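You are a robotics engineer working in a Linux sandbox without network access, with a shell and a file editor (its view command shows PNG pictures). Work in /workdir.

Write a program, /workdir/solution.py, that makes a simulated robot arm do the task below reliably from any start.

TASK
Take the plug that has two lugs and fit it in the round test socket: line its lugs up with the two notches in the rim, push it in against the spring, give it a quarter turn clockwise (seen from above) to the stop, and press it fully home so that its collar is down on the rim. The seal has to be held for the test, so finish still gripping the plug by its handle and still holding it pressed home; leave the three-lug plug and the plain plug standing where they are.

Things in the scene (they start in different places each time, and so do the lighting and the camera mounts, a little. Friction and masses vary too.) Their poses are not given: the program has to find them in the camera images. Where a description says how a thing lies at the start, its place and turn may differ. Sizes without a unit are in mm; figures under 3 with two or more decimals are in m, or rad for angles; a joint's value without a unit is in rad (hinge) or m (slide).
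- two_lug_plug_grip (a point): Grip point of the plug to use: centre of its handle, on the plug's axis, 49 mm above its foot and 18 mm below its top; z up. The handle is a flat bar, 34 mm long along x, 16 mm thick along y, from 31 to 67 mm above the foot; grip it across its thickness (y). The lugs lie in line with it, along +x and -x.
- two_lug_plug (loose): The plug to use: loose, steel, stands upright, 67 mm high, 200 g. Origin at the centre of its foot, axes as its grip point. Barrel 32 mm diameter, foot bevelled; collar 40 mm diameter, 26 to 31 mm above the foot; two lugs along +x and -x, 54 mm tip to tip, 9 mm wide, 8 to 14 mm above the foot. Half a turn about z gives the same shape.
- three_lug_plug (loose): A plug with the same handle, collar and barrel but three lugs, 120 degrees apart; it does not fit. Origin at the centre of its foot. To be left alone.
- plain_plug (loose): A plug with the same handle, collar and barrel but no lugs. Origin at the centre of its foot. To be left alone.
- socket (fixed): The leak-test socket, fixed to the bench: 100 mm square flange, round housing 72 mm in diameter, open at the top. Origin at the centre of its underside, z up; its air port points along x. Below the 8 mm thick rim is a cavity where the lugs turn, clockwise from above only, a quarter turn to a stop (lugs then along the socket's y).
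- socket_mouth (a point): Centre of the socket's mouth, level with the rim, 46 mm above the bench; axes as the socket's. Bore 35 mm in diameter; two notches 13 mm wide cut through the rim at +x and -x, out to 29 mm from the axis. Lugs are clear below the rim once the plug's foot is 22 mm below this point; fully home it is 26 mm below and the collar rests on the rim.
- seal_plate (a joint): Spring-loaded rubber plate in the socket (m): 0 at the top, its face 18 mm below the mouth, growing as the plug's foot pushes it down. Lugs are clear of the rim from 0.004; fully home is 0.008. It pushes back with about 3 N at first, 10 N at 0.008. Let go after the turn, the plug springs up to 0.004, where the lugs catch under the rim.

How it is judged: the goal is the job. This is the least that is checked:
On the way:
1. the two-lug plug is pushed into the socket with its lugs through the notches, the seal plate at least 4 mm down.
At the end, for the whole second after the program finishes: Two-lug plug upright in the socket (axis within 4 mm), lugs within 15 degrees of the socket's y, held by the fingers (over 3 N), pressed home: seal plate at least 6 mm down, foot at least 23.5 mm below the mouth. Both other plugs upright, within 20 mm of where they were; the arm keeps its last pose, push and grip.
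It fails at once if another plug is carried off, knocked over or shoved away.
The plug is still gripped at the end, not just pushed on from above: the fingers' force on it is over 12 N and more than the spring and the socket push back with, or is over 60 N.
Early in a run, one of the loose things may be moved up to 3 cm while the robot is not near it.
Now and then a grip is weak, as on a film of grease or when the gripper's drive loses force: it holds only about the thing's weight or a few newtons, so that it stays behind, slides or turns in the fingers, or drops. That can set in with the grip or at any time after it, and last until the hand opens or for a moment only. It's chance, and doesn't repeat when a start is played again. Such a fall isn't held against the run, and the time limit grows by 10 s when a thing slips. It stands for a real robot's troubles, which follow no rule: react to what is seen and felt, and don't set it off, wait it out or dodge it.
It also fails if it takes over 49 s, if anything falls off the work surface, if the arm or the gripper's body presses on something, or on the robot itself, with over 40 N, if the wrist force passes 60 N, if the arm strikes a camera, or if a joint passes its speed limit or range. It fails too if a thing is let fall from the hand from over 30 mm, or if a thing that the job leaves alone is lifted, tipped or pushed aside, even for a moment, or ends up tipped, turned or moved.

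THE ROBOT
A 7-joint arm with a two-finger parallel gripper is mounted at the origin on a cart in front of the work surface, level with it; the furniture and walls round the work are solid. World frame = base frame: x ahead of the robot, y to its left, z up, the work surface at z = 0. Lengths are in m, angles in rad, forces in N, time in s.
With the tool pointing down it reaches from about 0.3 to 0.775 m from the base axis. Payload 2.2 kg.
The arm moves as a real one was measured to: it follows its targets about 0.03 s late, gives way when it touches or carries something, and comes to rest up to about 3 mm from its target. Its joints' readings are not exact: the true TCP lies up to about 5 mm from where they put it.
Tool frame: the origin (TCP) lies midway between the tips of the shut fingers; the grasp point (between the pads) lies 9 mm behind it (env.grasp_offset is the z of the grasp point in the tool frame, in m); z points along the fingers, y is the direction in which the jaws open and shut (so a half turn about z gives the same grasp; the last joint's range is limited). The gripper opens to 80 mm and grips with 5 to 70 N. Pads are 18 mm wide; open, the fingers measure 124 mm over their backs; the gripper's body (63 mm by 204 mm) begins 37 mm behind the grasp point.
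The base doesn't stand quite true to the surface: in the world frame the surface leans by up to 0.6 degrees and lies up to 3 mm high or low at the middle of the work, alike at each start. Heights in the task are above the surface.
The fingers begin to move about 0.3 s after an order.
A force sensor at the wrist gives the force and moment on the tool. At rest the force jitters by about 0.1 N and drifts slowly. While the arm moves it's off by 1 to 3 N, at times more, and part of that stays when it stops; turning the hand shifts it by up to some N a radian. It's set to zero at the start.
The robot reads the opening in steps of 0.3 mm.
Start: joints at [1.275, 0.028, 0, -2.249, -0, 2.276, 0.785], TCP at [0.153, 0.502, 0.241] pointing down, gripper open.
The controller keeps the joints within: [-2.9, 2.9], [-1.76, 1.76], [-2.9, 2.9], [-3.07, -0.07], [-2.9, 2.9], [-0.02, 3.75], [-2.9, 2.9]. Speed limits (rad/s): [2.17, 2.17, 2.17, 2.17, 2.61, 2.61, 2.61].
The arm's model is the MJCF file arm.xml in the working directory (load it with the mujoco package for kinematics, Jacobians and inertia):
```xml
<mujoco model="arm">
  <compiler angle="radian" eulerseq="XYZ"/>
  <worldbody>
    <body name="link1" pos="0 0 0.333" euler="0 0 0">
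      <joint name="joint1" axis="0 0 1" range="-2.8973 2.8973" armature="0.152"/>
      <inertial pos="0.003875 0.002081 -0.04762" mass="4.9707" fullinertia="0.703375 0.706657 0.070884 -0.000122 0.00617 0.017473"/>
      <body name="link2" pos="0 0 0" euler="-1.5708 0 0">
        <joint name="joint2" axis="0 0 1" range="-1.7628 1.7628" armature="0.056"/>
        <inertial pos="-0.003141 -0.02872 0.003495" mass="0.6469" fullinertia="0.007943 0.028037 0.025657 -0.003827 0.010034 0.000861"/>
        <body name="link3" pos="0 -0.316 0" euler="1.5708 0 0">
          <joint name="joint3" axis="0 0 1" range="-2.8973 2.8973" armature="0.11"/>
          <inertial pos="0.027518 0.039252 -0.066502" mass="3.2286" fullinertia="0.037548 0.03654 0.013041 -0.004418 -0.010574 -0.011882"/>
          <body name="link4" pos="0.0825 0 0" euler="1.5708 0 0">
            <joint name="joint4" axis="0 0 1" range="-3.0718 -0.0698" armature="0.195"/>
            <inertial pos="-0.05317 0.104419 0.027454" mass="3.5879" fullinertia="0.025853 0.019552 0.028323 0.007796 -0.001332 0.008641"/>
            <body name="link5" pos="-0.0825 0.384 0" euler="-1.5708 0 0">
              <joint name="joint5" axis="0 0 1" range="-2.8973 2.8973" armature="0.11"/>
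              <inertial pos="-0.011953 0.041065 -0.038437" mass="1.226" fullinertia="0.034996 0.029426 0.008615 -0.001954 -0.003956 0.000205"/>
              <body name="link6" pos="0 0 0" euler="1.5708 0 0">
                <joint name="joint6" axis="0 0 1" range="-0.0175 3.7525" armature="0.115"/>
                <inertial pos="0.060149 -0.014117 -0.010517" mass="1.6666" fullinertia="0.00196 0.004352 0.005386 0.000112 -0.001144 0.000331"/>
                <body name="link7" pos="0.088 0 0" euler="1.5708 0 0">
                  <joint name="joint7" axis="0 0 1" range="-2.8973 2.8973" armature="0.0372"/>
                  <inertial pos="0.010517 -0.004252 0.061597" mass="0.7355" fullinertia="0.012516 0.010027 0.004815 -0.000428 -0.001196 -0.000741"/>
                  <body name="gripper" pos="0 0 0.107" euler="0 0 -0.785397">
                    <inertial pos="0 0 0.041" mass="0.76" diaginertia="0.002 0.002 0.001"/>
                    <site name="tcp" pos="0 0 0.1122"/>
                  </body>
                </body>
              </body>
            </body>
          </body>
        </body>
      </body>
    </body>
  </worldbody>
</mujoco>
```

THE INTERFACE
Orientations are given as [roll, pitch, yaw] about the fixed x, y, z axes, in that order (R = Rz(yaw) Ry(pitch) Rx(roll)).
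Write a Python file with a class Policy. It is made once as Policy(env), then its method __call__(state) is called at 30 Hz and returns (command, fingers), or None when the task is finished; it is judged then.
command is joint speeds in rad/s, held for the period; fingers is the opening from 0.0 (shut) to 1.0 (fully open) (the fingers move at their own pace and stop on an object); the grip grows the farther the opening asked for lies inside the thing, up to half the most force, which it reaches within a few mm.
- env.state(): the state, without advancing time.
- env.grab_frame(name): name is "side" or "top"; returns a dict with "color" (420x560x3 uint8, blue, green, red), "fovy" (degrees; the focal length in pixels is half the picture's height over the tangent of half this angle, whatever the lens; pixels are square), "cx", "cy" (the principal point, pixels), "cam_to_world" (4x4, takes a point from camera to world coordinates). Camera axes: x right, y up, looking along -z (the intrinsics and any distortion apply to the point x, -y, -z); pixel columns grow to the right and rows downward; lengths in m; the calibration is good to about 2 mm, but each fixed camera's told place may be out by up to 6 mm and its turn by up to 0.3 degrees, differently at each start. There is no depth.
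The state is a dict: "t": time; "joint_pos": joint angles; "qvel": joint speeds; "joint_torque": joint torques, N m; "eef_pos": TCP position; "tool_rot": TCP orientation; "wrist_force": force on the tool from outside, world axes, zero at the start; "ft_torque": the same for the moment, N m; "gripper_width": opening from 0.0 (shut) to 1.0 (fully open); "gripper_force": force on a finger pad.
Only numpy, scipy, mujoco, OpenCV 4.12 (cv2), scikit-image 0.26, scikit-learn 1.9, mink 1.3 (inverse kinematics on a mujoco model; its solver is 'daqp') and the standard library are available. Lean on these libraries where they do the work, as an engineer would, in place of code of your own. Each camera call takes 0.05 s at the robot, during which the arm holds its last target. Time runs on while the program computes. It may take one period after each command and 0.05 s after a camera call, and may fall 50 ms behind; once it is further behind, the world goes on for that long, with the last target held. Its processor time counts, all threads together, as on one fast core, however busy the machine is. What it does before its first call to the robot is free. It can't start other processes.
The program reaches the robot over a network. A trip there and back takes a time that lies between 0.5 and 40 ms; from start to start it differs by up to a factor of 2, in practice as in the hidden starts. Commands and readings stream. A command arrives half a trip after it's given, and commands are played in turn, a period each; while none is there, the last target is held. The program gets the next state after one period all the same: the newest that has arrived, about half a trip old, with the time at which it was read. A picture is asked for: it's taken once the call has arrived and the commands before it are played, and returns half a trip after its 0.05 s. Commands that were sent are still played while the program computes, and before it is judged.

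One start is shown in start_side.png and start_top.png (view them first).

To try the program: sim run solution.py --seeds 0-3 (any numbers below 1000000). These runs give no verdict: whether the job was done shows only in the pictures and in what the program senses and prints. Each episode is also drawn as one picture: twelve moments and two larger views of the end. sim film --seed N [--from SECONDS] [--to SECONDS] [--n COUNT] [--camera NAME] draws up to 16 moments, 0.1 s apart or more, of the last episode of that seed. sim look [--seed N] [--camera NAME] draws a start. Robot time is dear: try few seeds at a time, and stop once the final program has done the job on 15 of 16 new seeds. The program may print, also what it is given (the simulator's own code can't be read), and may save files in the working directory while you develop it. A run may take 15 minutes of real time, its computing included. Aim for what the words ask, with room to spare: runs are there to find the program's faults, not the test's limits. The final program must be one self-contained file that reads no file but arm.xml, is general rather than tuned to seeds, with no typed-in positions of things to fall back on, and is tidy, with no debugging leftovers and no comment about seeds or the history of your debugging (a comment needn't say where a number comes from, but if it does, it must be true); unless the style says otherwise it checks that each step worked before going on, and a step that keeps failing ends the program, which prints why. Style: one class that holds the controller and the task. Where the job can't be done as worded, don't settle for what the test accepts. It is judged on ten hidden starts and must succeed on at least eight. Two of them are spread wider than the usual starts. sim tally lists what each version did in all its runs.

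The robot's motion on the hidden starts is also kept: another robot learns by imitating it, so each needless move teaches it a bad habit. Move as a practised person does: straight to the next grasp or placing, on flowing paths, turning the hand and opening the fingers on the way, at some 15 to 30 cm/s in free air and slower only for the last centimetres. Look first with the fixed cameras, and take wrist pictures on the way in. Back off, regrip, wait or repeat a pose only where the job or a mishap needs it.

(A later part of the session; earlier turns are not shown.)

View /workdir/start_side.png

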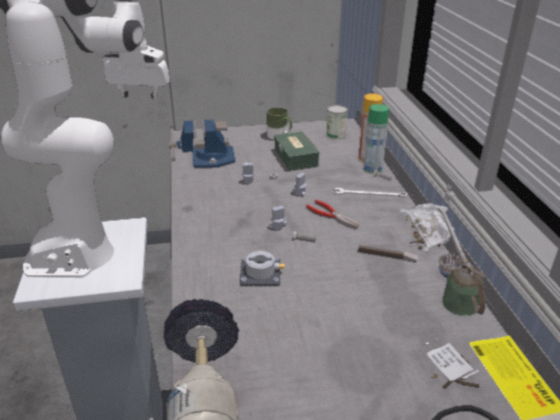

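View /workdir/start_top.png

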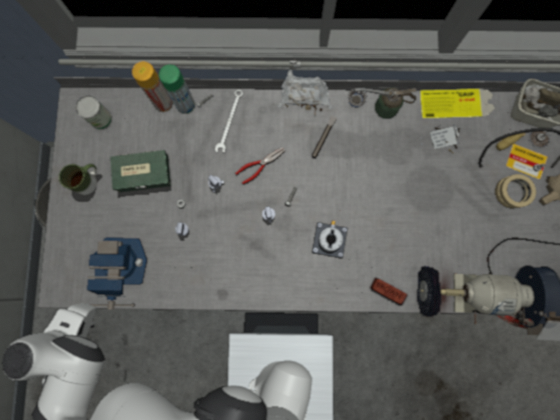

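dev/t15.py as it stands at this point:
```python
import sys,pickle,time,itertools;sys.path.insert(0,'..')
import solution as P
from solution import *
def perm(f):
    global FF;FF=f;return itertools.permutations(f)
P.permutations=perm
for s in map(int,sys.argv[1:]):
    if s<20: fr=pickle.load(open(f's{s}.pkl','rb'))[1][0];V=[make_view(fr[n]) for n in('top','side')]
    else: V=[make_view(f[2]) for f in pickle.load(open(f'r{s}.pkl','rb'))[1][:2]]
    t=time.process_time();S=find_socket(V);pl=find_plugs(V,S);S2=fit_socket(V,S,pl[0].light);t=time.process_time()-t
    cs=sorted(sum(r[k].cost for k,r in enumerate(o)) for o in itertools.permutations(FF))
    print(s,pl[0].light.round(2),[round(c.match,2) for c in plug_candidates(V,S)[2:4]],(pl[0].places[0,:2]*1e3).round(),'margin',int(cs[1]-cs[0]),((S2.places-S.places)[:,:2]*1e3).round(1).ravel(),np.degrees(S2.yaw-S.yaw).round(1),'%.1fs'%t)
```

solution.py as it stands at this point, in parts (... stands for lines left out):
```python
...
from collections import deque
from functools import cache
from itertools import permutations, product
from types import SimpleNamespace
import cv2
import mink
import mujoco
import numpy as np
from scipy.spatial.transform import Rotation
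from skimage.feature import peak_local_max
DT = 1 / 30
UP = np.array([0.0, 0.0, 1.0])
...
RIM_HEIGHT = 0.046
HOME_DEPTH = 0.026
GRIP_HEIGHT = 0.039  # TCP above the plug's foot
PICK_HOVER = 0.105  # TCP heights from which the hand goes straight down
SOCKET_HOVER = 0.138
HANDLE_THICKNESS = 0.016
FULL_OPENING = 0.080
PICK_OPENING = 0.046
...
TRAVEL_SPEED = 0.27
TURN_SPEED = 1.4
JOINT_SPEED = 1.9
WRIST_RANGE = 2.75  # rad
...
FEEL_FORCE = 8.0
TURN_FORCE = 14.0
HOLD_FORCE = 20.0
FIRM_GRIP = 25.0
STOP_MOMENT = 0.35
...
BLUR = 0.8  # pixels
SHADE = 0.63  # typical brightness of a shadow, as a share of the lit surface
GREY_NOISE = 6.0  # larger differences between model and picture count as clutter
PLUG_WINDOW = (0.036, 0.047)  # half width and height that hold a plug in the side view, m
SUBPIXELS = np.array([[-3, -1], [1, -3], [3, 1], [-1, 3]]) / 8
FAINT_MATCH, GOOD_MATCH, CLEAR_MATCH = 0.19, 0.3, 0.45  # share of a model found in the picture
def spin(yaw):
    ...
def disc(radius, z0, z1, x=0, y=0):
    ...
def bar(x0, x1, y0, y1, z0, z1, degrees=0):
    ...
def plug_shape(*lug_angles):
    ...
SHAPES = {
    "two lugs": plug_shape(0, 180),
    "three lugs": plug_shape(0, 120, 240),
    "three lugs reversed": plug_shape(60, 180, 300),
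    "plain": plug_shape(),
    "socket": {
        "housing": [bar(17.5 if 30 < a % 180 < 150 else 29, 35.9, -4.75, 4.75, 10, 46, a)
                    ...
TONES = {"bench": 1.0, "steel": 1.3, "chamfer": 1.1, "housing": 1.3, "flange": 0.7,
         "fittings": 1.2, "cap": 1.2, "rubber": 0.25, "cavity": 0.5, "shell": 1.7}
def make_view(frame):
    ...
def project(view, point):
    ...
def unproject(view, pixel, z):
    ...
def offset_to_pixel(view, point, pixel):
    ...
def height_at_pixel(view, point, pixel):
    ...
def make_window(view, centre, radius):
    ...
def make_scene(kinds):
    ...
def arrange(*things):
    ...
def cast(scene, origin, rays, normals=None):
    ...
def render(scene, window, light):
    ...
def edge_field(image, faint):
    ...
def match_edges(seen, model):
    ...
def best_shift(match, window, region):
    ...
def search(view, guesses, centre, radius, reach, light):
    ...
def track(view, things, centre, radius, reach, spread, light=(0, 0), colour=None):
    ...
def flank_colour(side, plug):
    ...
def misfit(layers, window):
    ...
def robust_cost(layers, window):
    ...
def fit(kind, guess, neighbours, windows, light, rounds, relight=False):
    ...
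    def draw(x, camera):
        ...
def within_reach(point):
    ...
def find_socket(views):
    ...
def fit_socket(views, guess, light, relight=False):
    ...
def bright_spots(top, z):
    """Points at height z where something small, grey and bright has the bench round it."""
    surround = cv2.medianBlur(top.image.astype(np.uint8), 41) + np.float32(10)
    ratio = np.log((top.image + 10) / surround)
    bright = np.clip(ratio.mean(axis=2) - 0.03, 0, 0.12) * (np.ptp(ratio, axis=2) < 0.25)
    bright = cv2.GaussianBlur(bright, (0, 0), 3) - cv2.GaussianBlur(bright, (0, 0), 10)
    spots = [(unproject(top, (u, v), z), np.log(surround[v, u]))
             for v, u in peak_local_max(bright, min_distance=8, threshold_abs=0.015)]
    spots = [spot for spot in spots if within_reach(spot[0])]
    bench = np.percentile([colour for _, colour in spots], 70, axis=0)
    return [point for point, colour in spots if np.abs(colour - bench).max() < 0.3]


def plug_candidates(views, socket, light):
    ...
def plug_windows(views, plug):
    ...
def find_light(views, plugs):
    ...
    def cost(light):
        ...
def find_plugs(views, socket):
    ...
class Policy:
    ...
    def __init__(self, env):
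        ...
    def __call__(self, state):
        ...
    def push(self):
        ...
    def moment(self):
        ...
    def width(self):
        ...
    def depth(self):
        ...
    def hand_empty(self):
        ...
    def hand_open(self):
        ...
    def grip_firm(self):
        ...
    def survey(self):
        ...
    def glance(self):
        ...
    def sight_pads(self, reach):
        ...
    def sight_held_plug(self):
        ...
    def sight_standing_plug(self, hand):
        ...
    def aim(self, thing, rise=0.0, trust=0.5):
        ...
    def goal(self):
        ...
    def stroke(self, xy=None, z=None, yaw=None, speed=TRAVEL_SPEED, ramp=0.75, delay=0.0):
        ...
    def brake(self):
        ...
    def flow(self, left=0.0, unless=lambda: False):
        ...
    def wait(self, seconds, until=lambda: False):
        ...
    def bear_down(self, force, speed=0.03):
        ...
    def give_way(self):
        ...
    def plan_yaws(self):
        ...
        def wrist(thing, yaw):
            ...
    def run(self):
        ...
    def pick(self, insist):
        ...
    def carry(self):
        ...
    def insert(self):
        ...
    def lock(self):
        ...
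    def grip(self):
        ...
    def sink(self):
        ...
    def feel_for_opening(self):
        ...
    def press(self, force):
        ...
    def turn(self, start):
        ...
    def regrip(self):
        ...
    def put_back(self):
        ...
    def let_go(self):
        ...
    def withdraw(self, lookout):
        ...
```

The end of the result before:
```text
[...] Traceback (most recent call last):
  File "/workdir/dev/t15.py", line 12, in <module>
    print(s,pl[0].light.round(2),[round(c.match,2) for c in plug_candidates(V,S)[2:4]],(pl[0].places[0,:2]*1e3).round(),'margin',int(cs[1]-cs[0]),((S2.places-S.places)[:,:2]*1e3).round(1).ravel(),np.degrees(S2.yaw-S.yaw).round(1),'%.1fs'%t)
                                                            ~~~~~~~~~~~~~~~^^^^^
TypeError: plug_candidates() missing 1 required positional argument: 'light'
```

```bash
cd /workdir/dev; export OPENBLAS_NUM_THREADS=1; sed -i 's/plug_candidates(V,S)/plug_candidates(V,S,pl[0].light)/' t15.py; python t15.py $(seq 0 25) $(seq 30 35) | sed 's/\(margin [0-9]*\).* /\1 /'; awk 'length>100{print FILENAME": "FNR}' ../solution.py; sed -n '/^class Policy/,$p' ../solution.py
```

```text
0 [0.02 0.18] [0.67, 0.2] [471. 143.] margin 215 2.1s
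1 [ 0.12 -0.19] [0.6, 0.18] [421. 353.] margin 182 2.8s
2 [0.03 0.45] [0.6, 0.31] [551. 239.] margin 222 2.2s
3 [-0.04 -0.  ] [0.62, 0.26] [657. 206.] margin 158 1.4s
4 [0.02 0.03] [0.62, 0.26] [481. 297.] margin 182 1.3s
5 [-0.09 -0.13] [0.6, 0.18] [495. 237.] margin 185 1.3s
6 [ 0.14 -0.  ] [0.6, 0.19] [557.  72.] margin 143 1.3s
7 [-0.02 -0.02] [0.6, 0.24] [522. 102.] margin 206 2.1s
8 [-0.06  0.08] [0.7, 0.27] [494. 119.] margin 192 2.0s
9 [0.21 0.02] [0.67, 0.21] [488. 424.] margin 102 2.0s
10 [-0.1  -0.19] [0.56, 0.18] [481. 161.] margin 119 2.3s
11 [0.61 0.52] [0.57] [593. 266.] margin 106 1.5s
12 [ 0.01 -0.2 ] [0.64] [402. 221.] margin 225 1.4s
13 [ 0.01 -0.1 ] [0.66, 0.18] [450. 299.] margin 94 1.3s
14 [-0.24 -0.19] [0.57, 0.18] [456. 166.] margin 118 1.3s
15 [-0.02 -0.21] [0.7] [443. 181.] margin 159 1.2s
16 [ 0.13 -0.1 ] [0.67, 0.19] [398. 248.] margin 225 1.2s
17 [0.16 0.02] [0.66, 0.23] [633. 221.] margin 121 1.3s
18 [-0.12  0.06] [0.65, 0.24] [669. 256.] margin 177 1.3s
19 [-0.11 -0.09] [0.67] [461. 388.] margin 153 1.2s
20 [-0.31 -0.7 ] [0.62] [472. 137.] margin 261 1.9s
21 [ 0.06 -0.31] [0.64, 0.2] [545. 156.] margin 133 1.5s
22 [-0.07  0.12] [0.66] [432. 201.] margin 146 2.1s
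23 [0.15 0.81] [0.49, 0.34] [634. 294.] margin 184 3.0s
24 [ 0.2 -0. ] [0.65] [529. 285.] margin 102 1.3s
25 [0.73 0.03] [0.52] [547.  18.] margin 95 1.9s
30 [ 0.1  -0.52] [0.64, 0.21] [399. 351.] margin 165 1.7s
31 [ 0.17 -0.16] [0.71, 0.2] [678. 247.] margin 213 1.4s
32 [ 0.01 -0.12] [0.6, 0.17] [491. 198.] margin 149 1.3s
33 [-0.02 -0.55] [0.5] [565. 150.] margin 105 1.3s
34 [ 0.06 -0.12] [0.6, 0.19] [518.  96.] margin 124 2.9s
35 [-0.11  0.2 ] [0.65, 0.24] [545. 216.] margin 158 2.0s
../solution.py: 794
class Policy:
    """The task is a generator that yields once per control period. It steers `pose`, the target
    [x, y, z, yaw] of the downward hand, directly or by strokes that overlap into one path."""

    def __init__(self, env):
        cv2.setNumThreads(1)
        self.env = env
        model = mujoco.MjModel.from_xml_path("arm.xml")
        self.arm = mink.Configuration(model)
        self.tool_task = mink.FrameTask("tcp", "site", position_cost=1.0, orientation_cost=0.5)
        self.elbow_task = mink.PostureTask(model, cost=[0, 0, 0.02, 0, 0, 0, 0])
        speeds = {model.joint(i).name: JOINT_SPEED for i in range(model.njnt)}
        self.limits = [mink.ConfigurationLimit(model, min_distance_from_limits=0.04),
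                       mink.VelocityLimit(model, speeds)]
        self.state = self.pose = None
        self.strokes = np.zeros((0, 4))  # changes of pose for the coming periods
        self.opening = FULL_OPENING
        self.loads = deque(maxlen=4)  # recent upward force and moment about the vertical
        self.tare = np.zeros(2)
        self.socket = self.plug = self.side = None
        self.other_plugs = []
        self.side_error = np.zeros(3)  # where a camera sees the hand, less where the joints say
        self.top_error = np.zeros(3)
        self.sag = 0.0  # how far the plug has slid down in the fingers
        self.task = self.run()

    def __call__(self, state):
        self.state = state
        self.loads.append((state["wrist_force"][2], state["ft_torque"][2]))
        if self.pose is None:
            self.arm.update(state["joint_pos"])
            self.elbow_task.set_target(state["joint_pos"])
            self.pose = np.r_[state["eef_pos"], state["tool_rot"][2]]
        try:
            next(self.task)
        except StopIteration as end:
            print(end.value)
            return None
        self.pose = self.pose + self.strokes[:1].sum(axis=0)
        self.strokes = self.strokes[1:]
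        self.tool_task.set_target(mink.SE3.from_rotation_and_translation(
            mink.SO3.from_rpy_radians(np.pi, 0, self.pose[3]), self.pose[:3]))
        speeds = mink.solve_ik(self.arm, [self.tool_task, self.elbow_task], DT, "daqp",
                               damping=1e-6, limits=self.limits)
        self.arm.integrate_inplace(speeds, DT)
        return speeds, self.opening / FULL_OPENING

    # ------------------------------------------------------------ senses

    @property
    def push(self):
        return self.loads[-1][0] - self.tare[0]

    @property
    def moment(self):
        return self.loads[-1][1] - self.tare[1]

    @property
    def width(self):
        return self.state["gripper_width"] * FULL_OPENING

    @property
    def depth(self):
        """Of the held plug's foot below the rim, as far as the joints can tell."""
        return RIM_HEIGHT + GRIP_HEIGHT + self.sag - self.state["eef_pos"][2]

    def hand_empty(self):
        return self.width < HANDLE_THICKNESS - 0.004

    def hand_open(self):
        return self.width > self.opening - 0.004

    def grip_firm(self):
        return (abs(self.width - HANDLE_THICKNESS) < 0.0015
                and self.state["gripper_force"] > FIRM_GRIP)

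    def survey(self):
        """Find everything with both cameras; the arm must be out of their way."""
        top = make_view(self.env.grab_frame("top"))
        self.sight_pads(0.02)
        views = (top, self.side)
        socket = self.socket or find_socket(views)
        plugs = socket and find_plugs(views, socket)
        if plugs:
            self.plug, *self.other_plugs = plugs
            self.plug.colour = flank_colour(self.side, self.plug)
            self.socket = fit_socket(views, socket, self.plug.light)
        return bool(plugs)

    def glance(self):
        """Take a side picture; gives the TCP, the yaw and the hand as expected in it."""
        self.side = make_view(self.env.grab_frame("side"))
        self.state = self.env.state()
        tcp, yaw = self.state["eef_pos"] + self.side_error, self.state["tool_rot"][2]
        fingers = [("finger", tcp + spin(a) @ [0, self.width / 2, 0], spin(a))
                   for a in (yaw, yaw + np.pi)]
        return tcp, yaw, fingers + [("palm", tcp, spin(yaw))]

    def sight_pads(self, reach):
        """Tie the side camera to the joints by the black finger pads; gives the hand."""
        tcp, _, hand = self.glance()
        pads = tcp - self.env.grasp_offset * UP
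        match, pixel = track(self.side, hand, pads, (0.058, 0.035), reach, 4)
        if match > CLEAR_MATCH:
            self.side_error += offset_to_pixel(self.side, pads, pixel)
        return hand

    def sight_held_plug(self):
        """A small shift of the held plug is calibration; a clear drop means that it has slid."""
        tcp, yaw, hand = self.glance()
        foot = tcp - GRIP_HEIGHT * UP
        middle = foot + 0.031 * UP
        match, pixel = track(self.side, [("two lugs", foot, spin(yaw)), *hand], middle,
                             PLUG_WINDOW, (0.012, 0.02), 3, self.plug.light, self.plug.colour)
        self.sag = 0.0
        if match > FAINT_MATCH:
            drop = middle[2] - height_at_pixel(self.side, middle, pixel)
            self.sag = drop if drop > 0.008 else 0.0
            self.side_error += offset_to_pixel(self.side, middle - self.sag * UP, pixel)

    def sight_standing_plug(self, hand):
        """Follow the standing plug if it was moved; False if it isn't to be seen."""
        foot = self.plug.places[1]
        middle = foot + 0.031 * UP
        things = [("two lugs", foot, spin(self.plug.yaw)), *hand]
        for reach in ((0.034, 0.02), 0.01):  # the narrow search is for when a neighbour is found
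            match, pixel = track(self.side, things, middle, PLUG_WINDOW, reach, 1.5,
                                 self.plug.light, self.plug.colour)
            shift = unproject(self.side, pixel, middle[2]) - middle
            if all(np.linalg.norm(foot + shift - p.places[1]) > 0.035 for p in self.other_plugs):
                if match > FAINT_MATCH and np.linalg.norm(shift) > 0.003:
                    self.plug.places = self.plug.places + shift
                return match > FAINT_MATCH
        return False

    def aim(self, thing, rise=0.0, trust=0.5):
        """The x, y that put the hand over `thing`. The side view is exact across its line of
        sight. Along it, it is as good as the bench's height `rise` is known, and shares with the
        top view according to `trust`."""
        on_bench = thing.places[1] - self.side_error
        sight = thing.places[1] - self.side.eye
        place = (on_bench + sight * (rise - on_bench[2]) / sight[2])[:2]
        along = sight[:2] / np.linalg.norm(sight[:2])
        from_top = (thing.places[0] - self.top_error)[:2]
        return place + (1 - trust) * along * (along @ (from_top - place))

    # ------------------------------------------------------------ motion

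    @property
    def goal(self):
        return self.pose + self.strokes.sum(axis=0)

    def stroke(self, xy=None, z=None, yaw=None, speed=TRAVEL_SPEED, ramp=0.75, delay=0.0):
        """Add a smooth straight move on top of those under way."""
        change = np.zeros(4)
        for axes, value in ((slice(0, 2), xy), (2, z), (3, yaw)):
            if value is not None:
                change[axes] = value - self.goal[axes]
        cruise = max(np.linalg.norm(change[:3]) / speed, abs(change[3]) / TURN_SPEED, DT)
        profile = np.convolve(np.ones(round(cruise / DT)), np.hanning(round(ramp / DT) + 2)[1:-1])
        steps = np.outer(np.pad(profile / profile.sum(), (round(delay / DT), 0)), change)
        self.strokes = np.pad(self.strokes, ((0, max(len(steps) - len(self.strokes), 0)), (0, 0)))
        self.strokes[:len(steps)] += steps

    def brake(self):
        self.strokes = np.outer([0.7, 0.4, 0.15], self.strokes[:1].sum(axis=0))

    def flow(self, left=0.0, unless=lambda: False):
        """Follow the strokes until `left` seconds remain; brakes and gives False on `unless`."""
        while len(self.strokes) > round(left / DT):
            if unless():
                self.brake()
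                return False
            yield
        return True

    def wait(self, seconds, until=lambda: False):
        for _ in range(round(seconds / DT)):
            if until():
                return True
            yield
        return until()

    def bear_down(self, force, speed=0.03):
        """One period of vertical force control."""
        self.pose[2] -= np.clip(0.003 * (force - self.push), -speed, speed) * DT

    def give_way(self):
        """One period of letting the bore lead the hand sideways."""
        strain = self.state["eef_pos"][:2] - self.pose[:2]
        self.pose[:2] += 0.15 * (strain - np.clip(strain, -0.001, 0.001))

    def plan_yaws(self):
        """Hand yaws at the plug and at the socket: least turning that leaves the wrist room."""
        def wrist(thing, yaw):
            return np.arctan2(thing.places[0][1], thing.places[0][0]) + np.pi / 4 - yaw

        half_turns = np.pi * np.arange(-3, 3)
        picks = [a for a in self.plug.yaw + half_turns
                 if abs(wrist(self.plug, a)) < WRIST_RANGE]
        fits = [a for a in self.socket.yaw + half_turns
                if -WRIST_RANGE < wrist(self.socket, a) < WRIST_RANGE - np.radians(95)]
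        return min(product(picks, fits), key=lambda p: abs(p[0] - self.pose[3]) + abs(p[1] - p[0]))

    # ------------------------------------------------------------ task

    def run(self):
        """Each step gives None if it worked, or else what went wrong."""
        lookout = self.pose.copy()
        for attempt in range(1, 5):
            surveyed = self.plug is None
            if surveyed:
                yield from self.withdraw(lookout)
                if not (self.survey() or self.survey()):
                    return "Stopped: the cameras don't show a socket and three standing plugs."
            fault = yield from self.pick(insist=surveyed and attempt > 1)
            bare_hand_error = self.side_error.copy()
            fault = fault or (yield from self.carry()) or (yield from self.insert())
            if not fault:
                fault = yield from self.lock()
                return f"Stopped: {fault}." if fault else "Done: the plug is locked and held home."
            print(f"Attempt {attempt}: {fault}.")
            self.side_error = bare_hand_error
            if self.opening == 0 and not self.hand_empty():
                yield from self.put_back()
            yield from self.let_go()
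        return "Stopped: four attempts failed."

    def pick(self, insist):
        """Go over the plug, line up on a fresh picture and take it by the handle."""
        self.opening = PICK_OPENING
        self.stroke(self.aim(self.plug), PICK_HOVER, self.plan_yaws()[0])
        yield from self.flow()
        yield from self.wait(1.0, until=self.hand_open)
        if not self.sight_standing_plug(self.sight_pads(0.009)) and not insist:
            self.plug = None
            return "the plug is no longer where it was seen"
        place = self.aim(self.plug)
        detour = max(np.linalg.norm(place - self.pose[:2]) - 0.008, 0)
        self.stroke(place, yaw=self.plan_yaws()[0], speed=0.15, ramp=0.35)
        self.stroke(z=GRIP_HEIGHT, speed=0.16, ramp=0.5, delay=detour / 0.12)
        self.tare = np.mean(self.loads, axis=0)
        if not (yield from self.flow(0.25, unless=lambda: self.push > FEEL_FORCE)):
            self.plug = None
            return "the fingers came down on something"
        if not (yield from self.grip()):
            self.opening = PICK_OPENING
            self.plug = None if self.hand_empty() else self.plug
            return "the grip on the handle isn't firm"
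        self.top_error = (self.plug.places[0] - self.state["eef_pos"]) * [1, 1, 0]

    def carry(self):
        start = self.pose[:2].copy()
        self.stroke(z=SOCKET_HOVER, ramp=0.45)
        self.stroke(self.aim(self.socket), yaw=self.plan_yaws()[1], delay=0.27)
        if not (yield from self.flow(unless=self.hand_empty)):
            if np.linalg.norm(self.pose[:2] - start) > 0.05:
                self.plug = None
            return "the plug slipped out of the fingers"

    def insert(self):
        """Bring the foot into the bore, the lugs through the notches and the collar down."""
        self.sight_held_plug()
        self.tare = np.mean(self.loads, axis=0)
        self.stroke(self.aim(self.socket, trust=0.7), ramp=0.4)
        self.stroke(z=RIM_HEIGHT + GRIP_HEIGHT + self.sag + 0.026, speed=0.1, ramp=0.5)
        stops = 0
        while not (yield from self.sink()):
            if self.hand_empty():
                self.plug = None
                return "the plug slipped out of the fingers"
            if stops == 0 and self.depth < 0.004:  # on the rim, whose height is now known
                self.stroke(self.aim(self.socket, -self.depth, trust=0.9), speed=0.02, ramp=0.2)
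            stops += 1
            if stops > 3 or not (yield from self.feel_for_opening()):
                return "the plug doesn't go into the socket"

    def lock(self):
        """Turn to the stop and press home, renewing the grip if it gives."""
        start = self.pose[3]
        for attempt in range(3):
            if attempt or self.sag or not self.grip_firm():
                print("Renewing the grip in the socket.")
                if not (yield from self.regrip()):
                    continue
            if (yield from self.turn(start)) and (yield from self.press(HOLD_FORCE)):
                yield from self.wait(0.2)
                if self.grip_firm() and self.push > TURN_FORCE:
                    return None
        return "the plug can't be turned to the stop and held there"

    # ------------------------------------------------------------ work by feel

    def grip(self):
        self.opening = 0.0
        yield from self.wait(1.0, until=self.grip_firm)
        yield from self.wait(0.07)
        return self.grip_firm()

    def sink(self):
        """Go down until stopped, lightly until the lugs are in; True if the plug is then home."""
        depths = deque(maxlen=5)
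        unloaded = self.depth
        while not self.hand_empty() and self.depth < HOME_DEPTH + 0.014 + self.sag:
            depths.append(self.depth)
            lugs_in = self.depth > 0.012
            if self.push < 6:
                unloaded = self.depth
            if self.push > 4:
                self.strokes = self.strokes[:0]
            still = len(depths) == depths.maxlen and np.ptp(depths) < 0.0004
            if still and self.push > (TURN_FORCE - 1 if lugs_in else 5):
                felt_spring = self.depth - unloaded > 0.0025
                return lugs_in and (felt_spring or self.depth > HOME_DEPTH - 0.005 + self.sag)
            self.bear_down(TURN_FORCE + 2 if lugs_in else FEEL_FORCE)
            if lugs_in:
                self.give_way()
            yield
        return False

    def feel_for_opening(self):
        """Slide on, then circle outwards with a small twist, until the plug drops."""
        start, centre, rest_force = self.depth, self.goal, self.state["wrist_force"][:2]
        circling, lead = 0.0, 0.003
        while self.depth < start + 0.003 and circling < 5:
            if not len(self.strokes):
                circling += DT
                angle = 9 * (np.sqrt(circling + 0.1) - np.sqrt(0.1))
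                target = centre[:2] + 0.00062 * angle * np.array([np.cos(angle), np.sin(angle)])
                # Once the bore holds the foot, the target may only lead the hand a little.
                caught = np.linalg.norm(self.state["wrist_force"][:2] - rest_force) > 4
                lead = np.clip(lead + (-0.001 if caught else 0.0002), 0.002, 0.007)
                here = self.state["eef_pos"][:2]
                self.pose[:2] = here + np.clip(target - here, -lead, lead)
                self.pose[3] = centre[3] + min(0.05 * circling, 0.08) * np.sin(7 * circling)
            self.bear_down(FEEL_FORCE - 2)
            yield
        self.strokes = self.strokes[:0]
        self.pose[:2] = self.state["eef_pos"][:2]
        if self.depth < 0.009:
            self.pose[3] = centre[3]
        return self.depth >= start + 0.003

    def press(self, force):
        """Push through the spring; True when the collar is solidly down on the rim."""
        depths = deque(maxlen=3)
        for _ in range(round(2.5 / DT)):
            depths.append(self.depth)
            if self.push > force - 1 and len(depths) == 3 and np.ptp(depths) < 0.0004:
                return self.depth > HOME_DEPTH - 0.007
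            self.bear_down(force + 3)
            self.give_way()
            yield
        return False

    def turn(self, start):
        """Turn clockwise, slowly at the end; True if the stop is felt a quarter turn from `start`."""
        self.stroke(yaw=min(start - np.radians(71), self.pose[3]), ramp=0.3)
        while True:
            turned = np.degrees(start - self.pose[3])
            stopped = self.moment > STOP_MOMENT * (1 if turned > 86 else 3)
            if stopped or turned > 103 or not self.grip_firm():
                self.brake()
                return stopped and turned > 82 and self.grip_firm()
            self.pose[3] -= 0.22 * DT
            self.bear_down(TURN_FORCE, speed=0.01)
            self.give_way()
            yield

    # ------------------------------------------------------------ after a mishap

    def regrip(self):
        """Let the spring lift the plug in the socket, take the handle afresh and press again."""
        self.sag, self.opening = 0.0, 0.036
        self.stroke(z=RIM_HEIGHT + GRIP_HEIGHT - 0.018, speed=0.05, ramp=0.2)
        yield from self.wait(1.0, until=self.hand_open)
        return (yield from self.grip()) and (yield from self.press(TURN_FORCE))

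    def put_back(self):
        """Stand the plug where it came from, so that it can be taken squarely."""
        self.stroke(z=SOCKET_HOVER, speed=0.1, ramp=0.4)
        yield from self.flow(0.3)
        self.stroke((self.plug.places[0] - self.top_error)[:2])
        yield from self.flow(0.2)
        self.stroke(z=GRIP_HEIGHT + 0.03, speed=0.15, ramp=0.4)
        yield from self.flow(0.1)
        while self.push < 4 and self.pose[2] > GRIP_HEIGHT - 0.01:
            self.bear_down(FEEL_FORCE)
            yield
        self.plug.yaw = self.pose[3] % np.pi

    def let_go(self):
        self.opening = PICK_OPENING
        if not self.hand_empty():
            yield from self.wait(1.0, until=self.hand_open)
        self.stroke(z=max(self.goal[2], PICK_HOVER), ramp=0.4)
        yield from self.flow(0.2)

    def withdraw(self, lookout):
        """Get out of the cameras' way."""
        if not np.allclose(self.goal, lookout):
            self.stroke(z=lookout[2])
            self.stroke(lookout[:2], yaw=lookout[3])
            yield from self.flow()
```

```bash
cd /workdir; python - <<'E'
s=open('solution.py').read()
def rep(a,b):
    global s
    assert s.count(a)==1,a
    s=s.replace(a,b)
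rep('''        while not self.hand_empty() and self.depth < HOME_DEPTH + 0.014 + self.sag:
''','''        for _ in range(round(6.0 / DT)):
            if self.hand_empty():
                break
''')
rep('''            self.pose[3] = centre[3]
''','''            self.stroke(yaw=centre[3], ramp=0.15)
''')
rep('''        if self.depth < 0.009:
''','''        if self.depth < 0.009:  # only the foot is in: line the lugs up again
''')
rep('is exact across','is precise across')
rep('"""Turn clockwise, slowly at the end; True if the stop is felt a quarter turn from `start`."""','"""Turn clockwise, ending slowly; True if the stop is felt a quarter turn from `start`."""')
rep('''    bench = np.percentile''','''    if not spots:
        return []
    bench = np.percentile''')
rep('''                fault = yield from self.lock()
                return f"Stopped: {fault}." if fault else "Done: the plug is locked and held home."
''','''                start = self.pose[3]
                fault = yield from self.lock(start)
                return f"Stopped: {fault}." if fault else (
                    f"Done: turned {np.degrees(start - self.pose[3]):.0f} degrees to the stop, "
                    f"{self.depth * 1000:.1f} mm down, pushing with {self.push:.0f} N, "
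                    f"gripping with {self.state['gripper_force']:.0f} N.")
''')
rep('def lock(self):','def lock(self, start):')
rep('''        start = self.pose[3]
        for attempt in range(3)''','''        for attempt in range(3)''')
rep('''take it by the handle."""''','''take it by the handle. With `insist`
        it is taken where the survey put it even if the hand's shadow hides it."""''')
open('solution.py','w').write(s)
E
awk 'length>100{print FNR}' solution.py; sim run solution.py --seeds 100-103
```

```text
seed 100: ran (13.97 s, 1.8 s of it while the program computed)
  peaks (forces smoothed over 0.04 s; joint_speed as a share of its limit): {'wrist_N': 20.2, 'joint_speed': 0.61}
  printed:
    Done: turned 90 degrees to the stop, 25.2 mm down, pushing with 20 N, gripping with 35 N.
seed 101: ran (13.81 s, 1.31 s of it while the program computed)
  peaks (forces smoothed over 0.04 s; joint_speed as a share of its limit): {'wrist_N': 19.05, 'joint_speed': 0.62}
  printed:
    Done: turned 88 degrees to the stop, 25.2 mm down, pushing with 19 N, gripping with 35 N.
seed 102: ran (13.22 s, 1.32 s of it while the program computed)
  peaks (forces smoothed over 0.04 s; joint_speed as a share of its limit): {'wrist_N': 19.28, 'joint_speed': 0.62}
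  printed:
    Done: turned 89 degrees to the stop, 25.5 mm down, pushing with 20 N, gripping with 35 N.
seed 103: ran (13.77 s, 1.38 s of it while the program computed)
  peaks (forces smoothed over 0.04 s; joint_speed as a share of its limit): {'wrist_N': 17.84, 'joint_speed': 0.62}
  printed:
    Done: turned 89 degrees to the stop, 24.6 mm down, pushing with 19 N, gripping with 35 N.
seed 100 drawn, picture: /workdir/pics/film_58_100.png
seed 101 drawn, picture: /workdir/pics/film_58_101.png
seed 102 drawn, picture: /workdir/pics/film_58_102.png
seed 103 drawn, picture: /workdir/pics/film_58_103.png
4 run
```

```bash
cd /workdir; sim run solution.py --seeds 104-109
```

View /workdir/pics/film_58_101.png

```text
seed 104: ran (12.76 s, 0.86 s of it while the program computed)
  peaks (forces smoothed over 0.04 s; joint_speed as a share of its limit): {'wrist_N': 19.63, 'joint_speed': 0.61}
  printed:
    Done: turned 92 degrees to the stop, 24.9 mm down, pushing with 19 N, gripping with 35 N.
seed 105: ran (13.49 s, 1.19 s of it while the program computed)
  peaks (forces smoothed over 0.04 s; joint_speed as a share of its limit): {'wrist_N': 18.35, 'joint_speed': 0.62}
  printed:
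    Done: turned 89 degrees to the stop, 26.4 mm down, pushing with 19 N, gripping with 35 N.
seed 106: ran (13.96 s, 2.12 s of it while the program computed)
  peaks (forces smoothed over 0.04 s; joint_speed as a share of its limit): {'wrist_N': 18.67, 'joint_speed': 0.62}
  printed:
    Done: turned 92 degrees to the stop, 25.1 mm down, pushing with 19 N, gripping with 35 N.
seed 107: ran (14.18 s, 1.55 s of it while the program computed)
  peaks (forces smoothed over 0.04 s; joint_speed as a share of its limit): {'wrist_N': 19.53, 'joint_speed': 0.62}
  printed:
    Done: turned 91 degrees to the stop, 25.3 mm down, pushing with 20 N, gripping with 35 N.
seed 108: ran (13.5 s, 1.33 s of it while the program computed)
  peaks (forces smoothed over 0.04 s; joint_speed as a share of its limit): {'wrist_N': 19.56, 'joint_speed': 0.61}
  printed:
    Done: turned 92 degrees to the stop, 25.2 mm down, pushing with 20 N, gripping with 35 N.
seed 109: ran (13.02 s, 0.56 s of it while the program computed)
  peaks (forces smoothed over 0.04 s; joint_speed as a share of its limit): {'wrist_N': 19.63, 'joint_speed': 0.62}
  printed:
    Done: turned 91 degrees to the stop, 24.3 mm down, pushing with 19 N, gripping with 35 N.
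seed 104 drawn, picture: /workdir/pics/film_64_104.png
seed 105 drawn, picture: /workdir/pics/film_64_105.png
seed 106 drawn, picture: /workdir/pics/film_64_106.png
seed 107 drawn, picture: /workdir/pics/film_64_107.png
seed 108 drawn, picture: /workdir/pics/film_64_108.png
seed 109 drawn, picture: /workdir/pics/film_64_109.png
6 run
```

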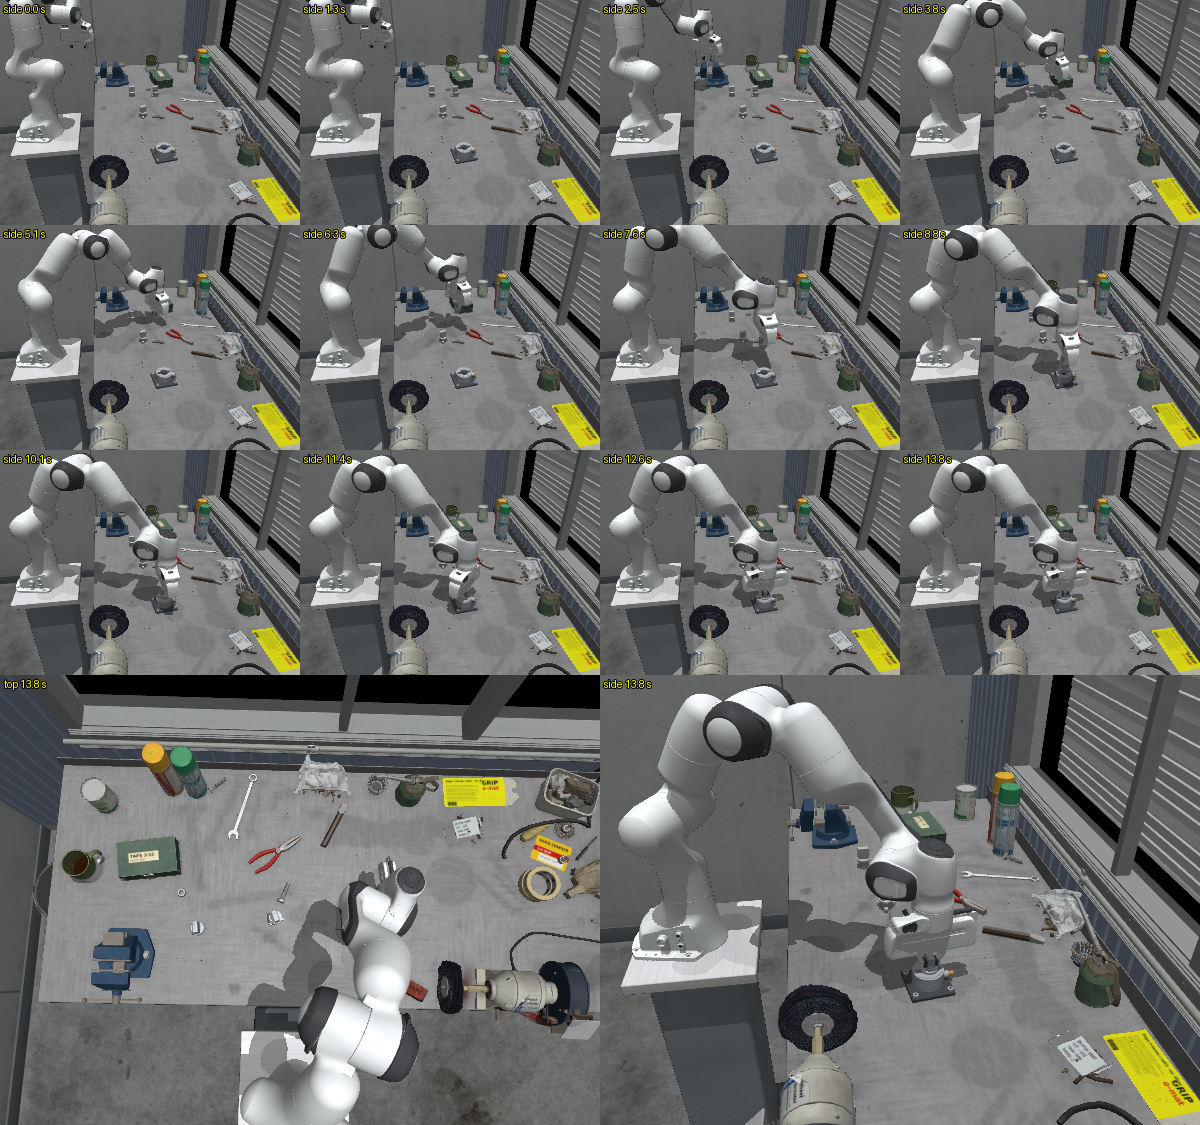

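```bash
cd /workdir; sim run solution.py --seeds 110-115 | grep -v drawn; python - <<'E'
import cv2,glob,numpy as np
T=[]
for s in range(100,116):
    im=cv2.imread(glob.glob(f'pics/film_*_{s}.png')[0])
    t=np.hstack([im[810:1040,130:330],im[810:1040,800:1060]]).copy();cv2.putText(t,str(s),(3,20),0,.7,(0,255,255),2);T.append(t)
cv2.imwrite('dev/z.png',np.vstack([np.hstack(T[i:i+4]) for i in range(0,16,4)]))
E
```

View /workdir/dev/z.png

```text
seed 110: ran (13.69 s, 1.69 s of it while the program computed)
  peaks (forces smoothed over 0.04 s; joint_speed as a share of its limit): {'wrist_N': 18.8, 'joint_speed': 0.61}
  printed:
    Done: turned 92 degrees to the stop, 25.5 mm down, pushing with 19 N, gripping with 35 N.
seed 111: ran (14.48 s, 1.68 s of it while the program computed)
  peaks (forces smoothed over 0.04 s; joint_speed as a share of its limit): {'wrist_N': 18.34, 'joint_speed': 0.62}
  printed:
    Done: turned 90 degrees to the stop, 24.7 mm down, pushing with 20 N, gripping with 35 N.
seed 112: ran (13.22 s, 0.49 s of it while the program computed)
  peaks (forces smoothed over 0.04 s; joint_speed as a share of its limit): {'wrist_N': 18.15, 'joint_speed': 0.62}
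  printed:
    Done: turned 94 degrees to the stop, 28.5 mm down, pushing with 19 N, gripping with 35 N.
seed 113: ran (13.48 s, 1.12 s of it while the program computed)
  peaks (forces smoothed over 0.04 s; joint_speed as a share of its limit): {'wrist_N': 18.03, 'joint_speed': 0.62}
  printed:
    Done: turned 92 degrees to the stop, 25.6 mm down, pushing with 19 N, gripping with 35 N.
seed 114: ran (13.12 s, 1.32 s of it while the program computed)
  peaks (forces smoothed over 0.04 s; joint_speed as a share of its limit): {'wrist_N': 17.91, 'joint_speed': 0.62}
  printed:
    Done: turned 91 degrees to the stop, 25.9 mm down, pushing with 19 N, gripping with 35 N.
seed 115: ran (14.08 s, 1.28 s of it while the program computed)
  peaks (forces smoothed over 0.04 s; joint_speed as a share of its limit): {'wrist_N': 18.11, 'joint_speed': 0.62}
  printed:
    Done: turned 89 degrees to the stop, 22.0 mm down, pushing with 20 N, gripping with 35 N.
6 run
```

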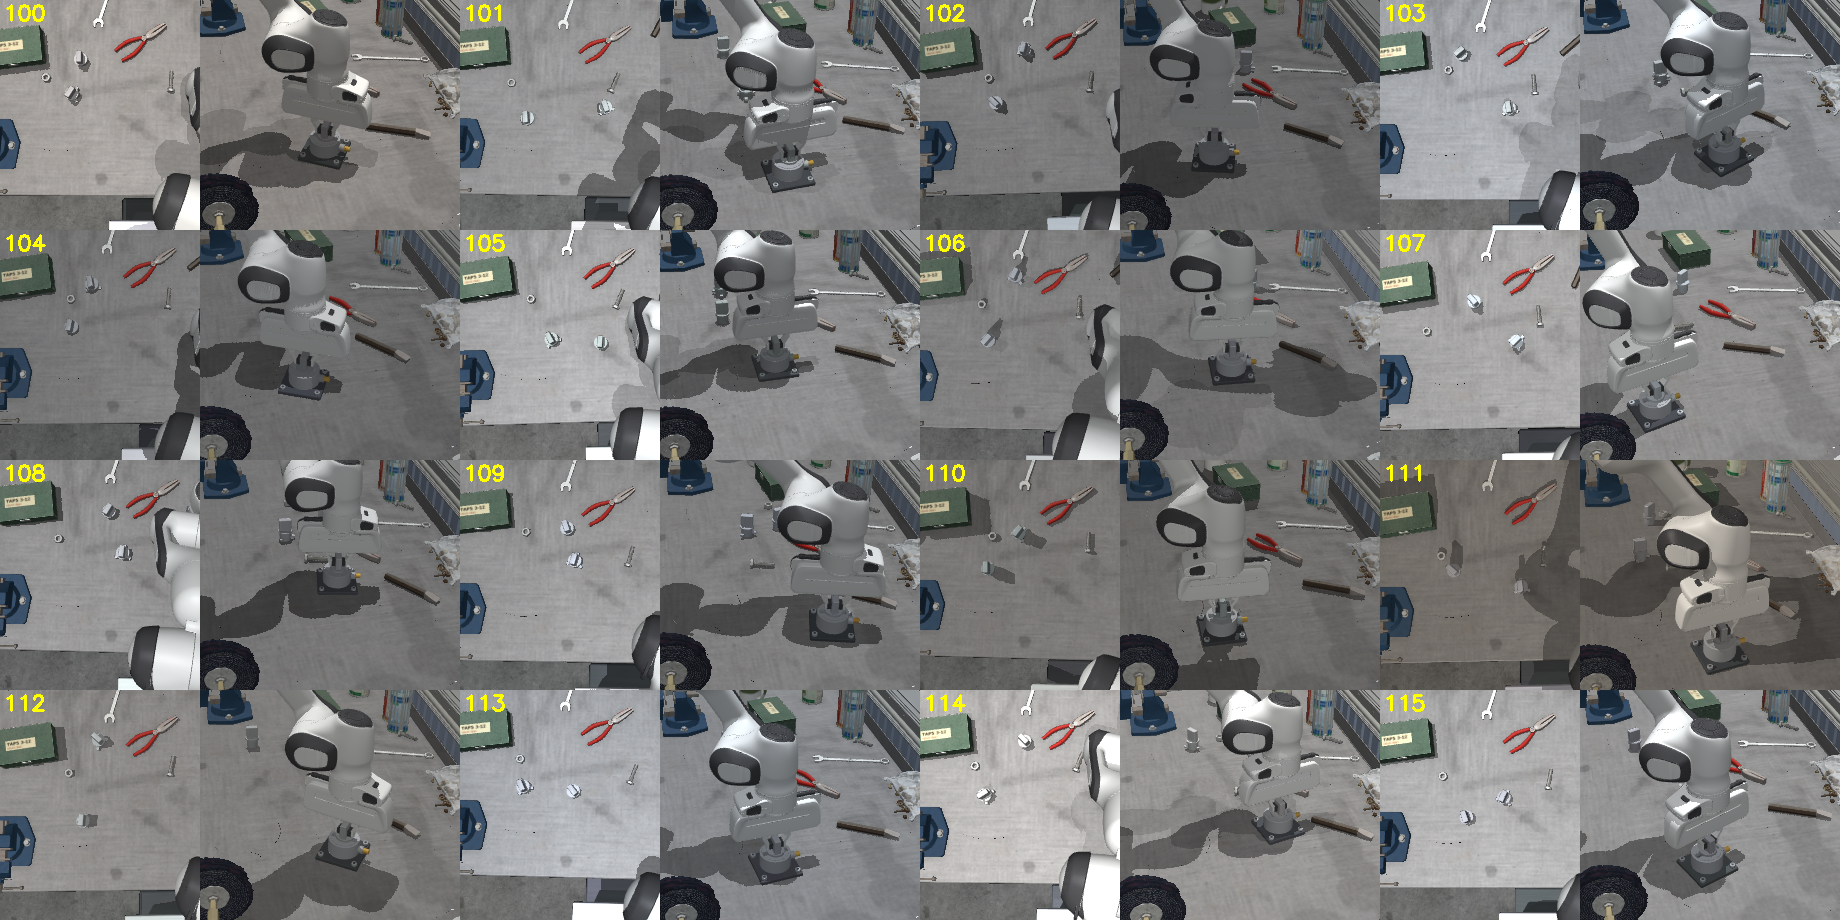

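```bash
cd /workdir; python - <<'E'
import cv2,glob,numpy as np
T=[]
for s,x,y in((115,128,164),(114,133,121),(113,130,176),(112,140,147)):
    im=cv2.imread(glob.glob(f'pics/film_*_{s}.png')[0]);x+=800;y+=810
    t=cv2.convertScaleAbs(cv2.resize(im[y-38:y+28,x-30:x+30],None,fx=8,fy=8,interpolation=cv2.INTER_CUBIC),alpha=2.2,beta=-70);cv2.putText(t,str(s),(3,25),0,.9,(0,255,255),2);T.append(t)
cv2.imwrite('dev/z.png',np.hstack(T))
E
sim tally | tail -25; grep -n -i -E 'seed|debug|pickle|open\(' solution.py | grep -v hand_open
```

View /workdir/dev/z.png

```text
version 1, dev/cap.py: 4 runs, on seeds 0-3; peak wrist force 0 N, highest fall 0 mm, largest shift of a thing to be left alone 0 mm
version 2, dev/cap.py: 16 runs, on seeds 4-19; peak wrist force 0 N, highest fall 0 mm, largest shift of a thing to be left alone 0 mm
version 3, dev/exp.py: 1 runs, on seeds 0; peak wrist force 17 N, highest fall 0 mm, largest shift of a thing to be left alone 0 mm
version 4, dev/try.py: 2 runs, on seeds 0-1; peak wrist force 20 N, highest fall 0 mm, largest shift of a thing to be left alone 0 mm
version 5, dev/try.py: 8 runs, on seeds 2-3,5,7,9-11,14; peak wrist force 0 N, highest fall 0 mm, largest shift of a thing to be left alone 0 mm
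version 6, dev/try.py: 8 runs, on seeds 2-3,5,7,9-11,14; peak wrist force 20 N, highest fall 0 mm, largest shift of a thing to be left alone 0 mm
version 7, dev/try.py: 1 runs, on seeds 4; peak wrist force 18 N, highest fall 0 mm, largest shift of a thing to be left alone 0 mm
version 8, dev/try.py: 1 runs, on seeds 6; peak wrist force 19 N, highest fall 0 mm, largest shift of a thing to be left alone 0 mm
version 9, dev/try.py: 1 runs, on seeds 8; peak wrist force 20 N, highest fall 2 mm, largest shift of a thing to be left alone 0 mm
version 10, dev/try.py: 6 runs, on seeds 20-25; peak wrist force 20 N, highest fall 0 mm, largest shift of a thing to be left alone 0 mm
version 11, dev/try.py: 6 runs, on seeds 30-35; peak wrist force 20 N, highest fall 0 mm, largest shift of a thing to be left alone 0 mm
version 12, solution.py as it stands: 16 runs, on seeds 100-115; peak wrist force 20 N, highest fall 0 mm, largest shift of a thing to be left alone 0 mm
```

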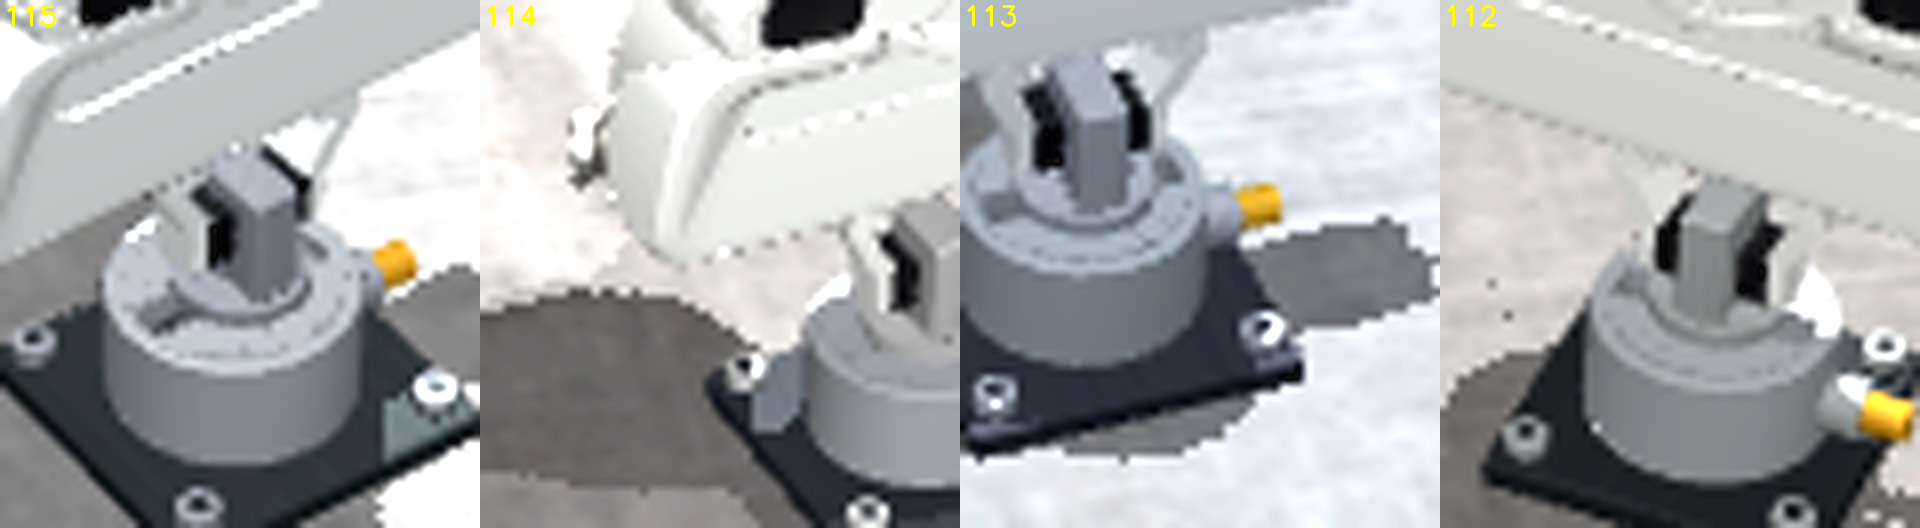

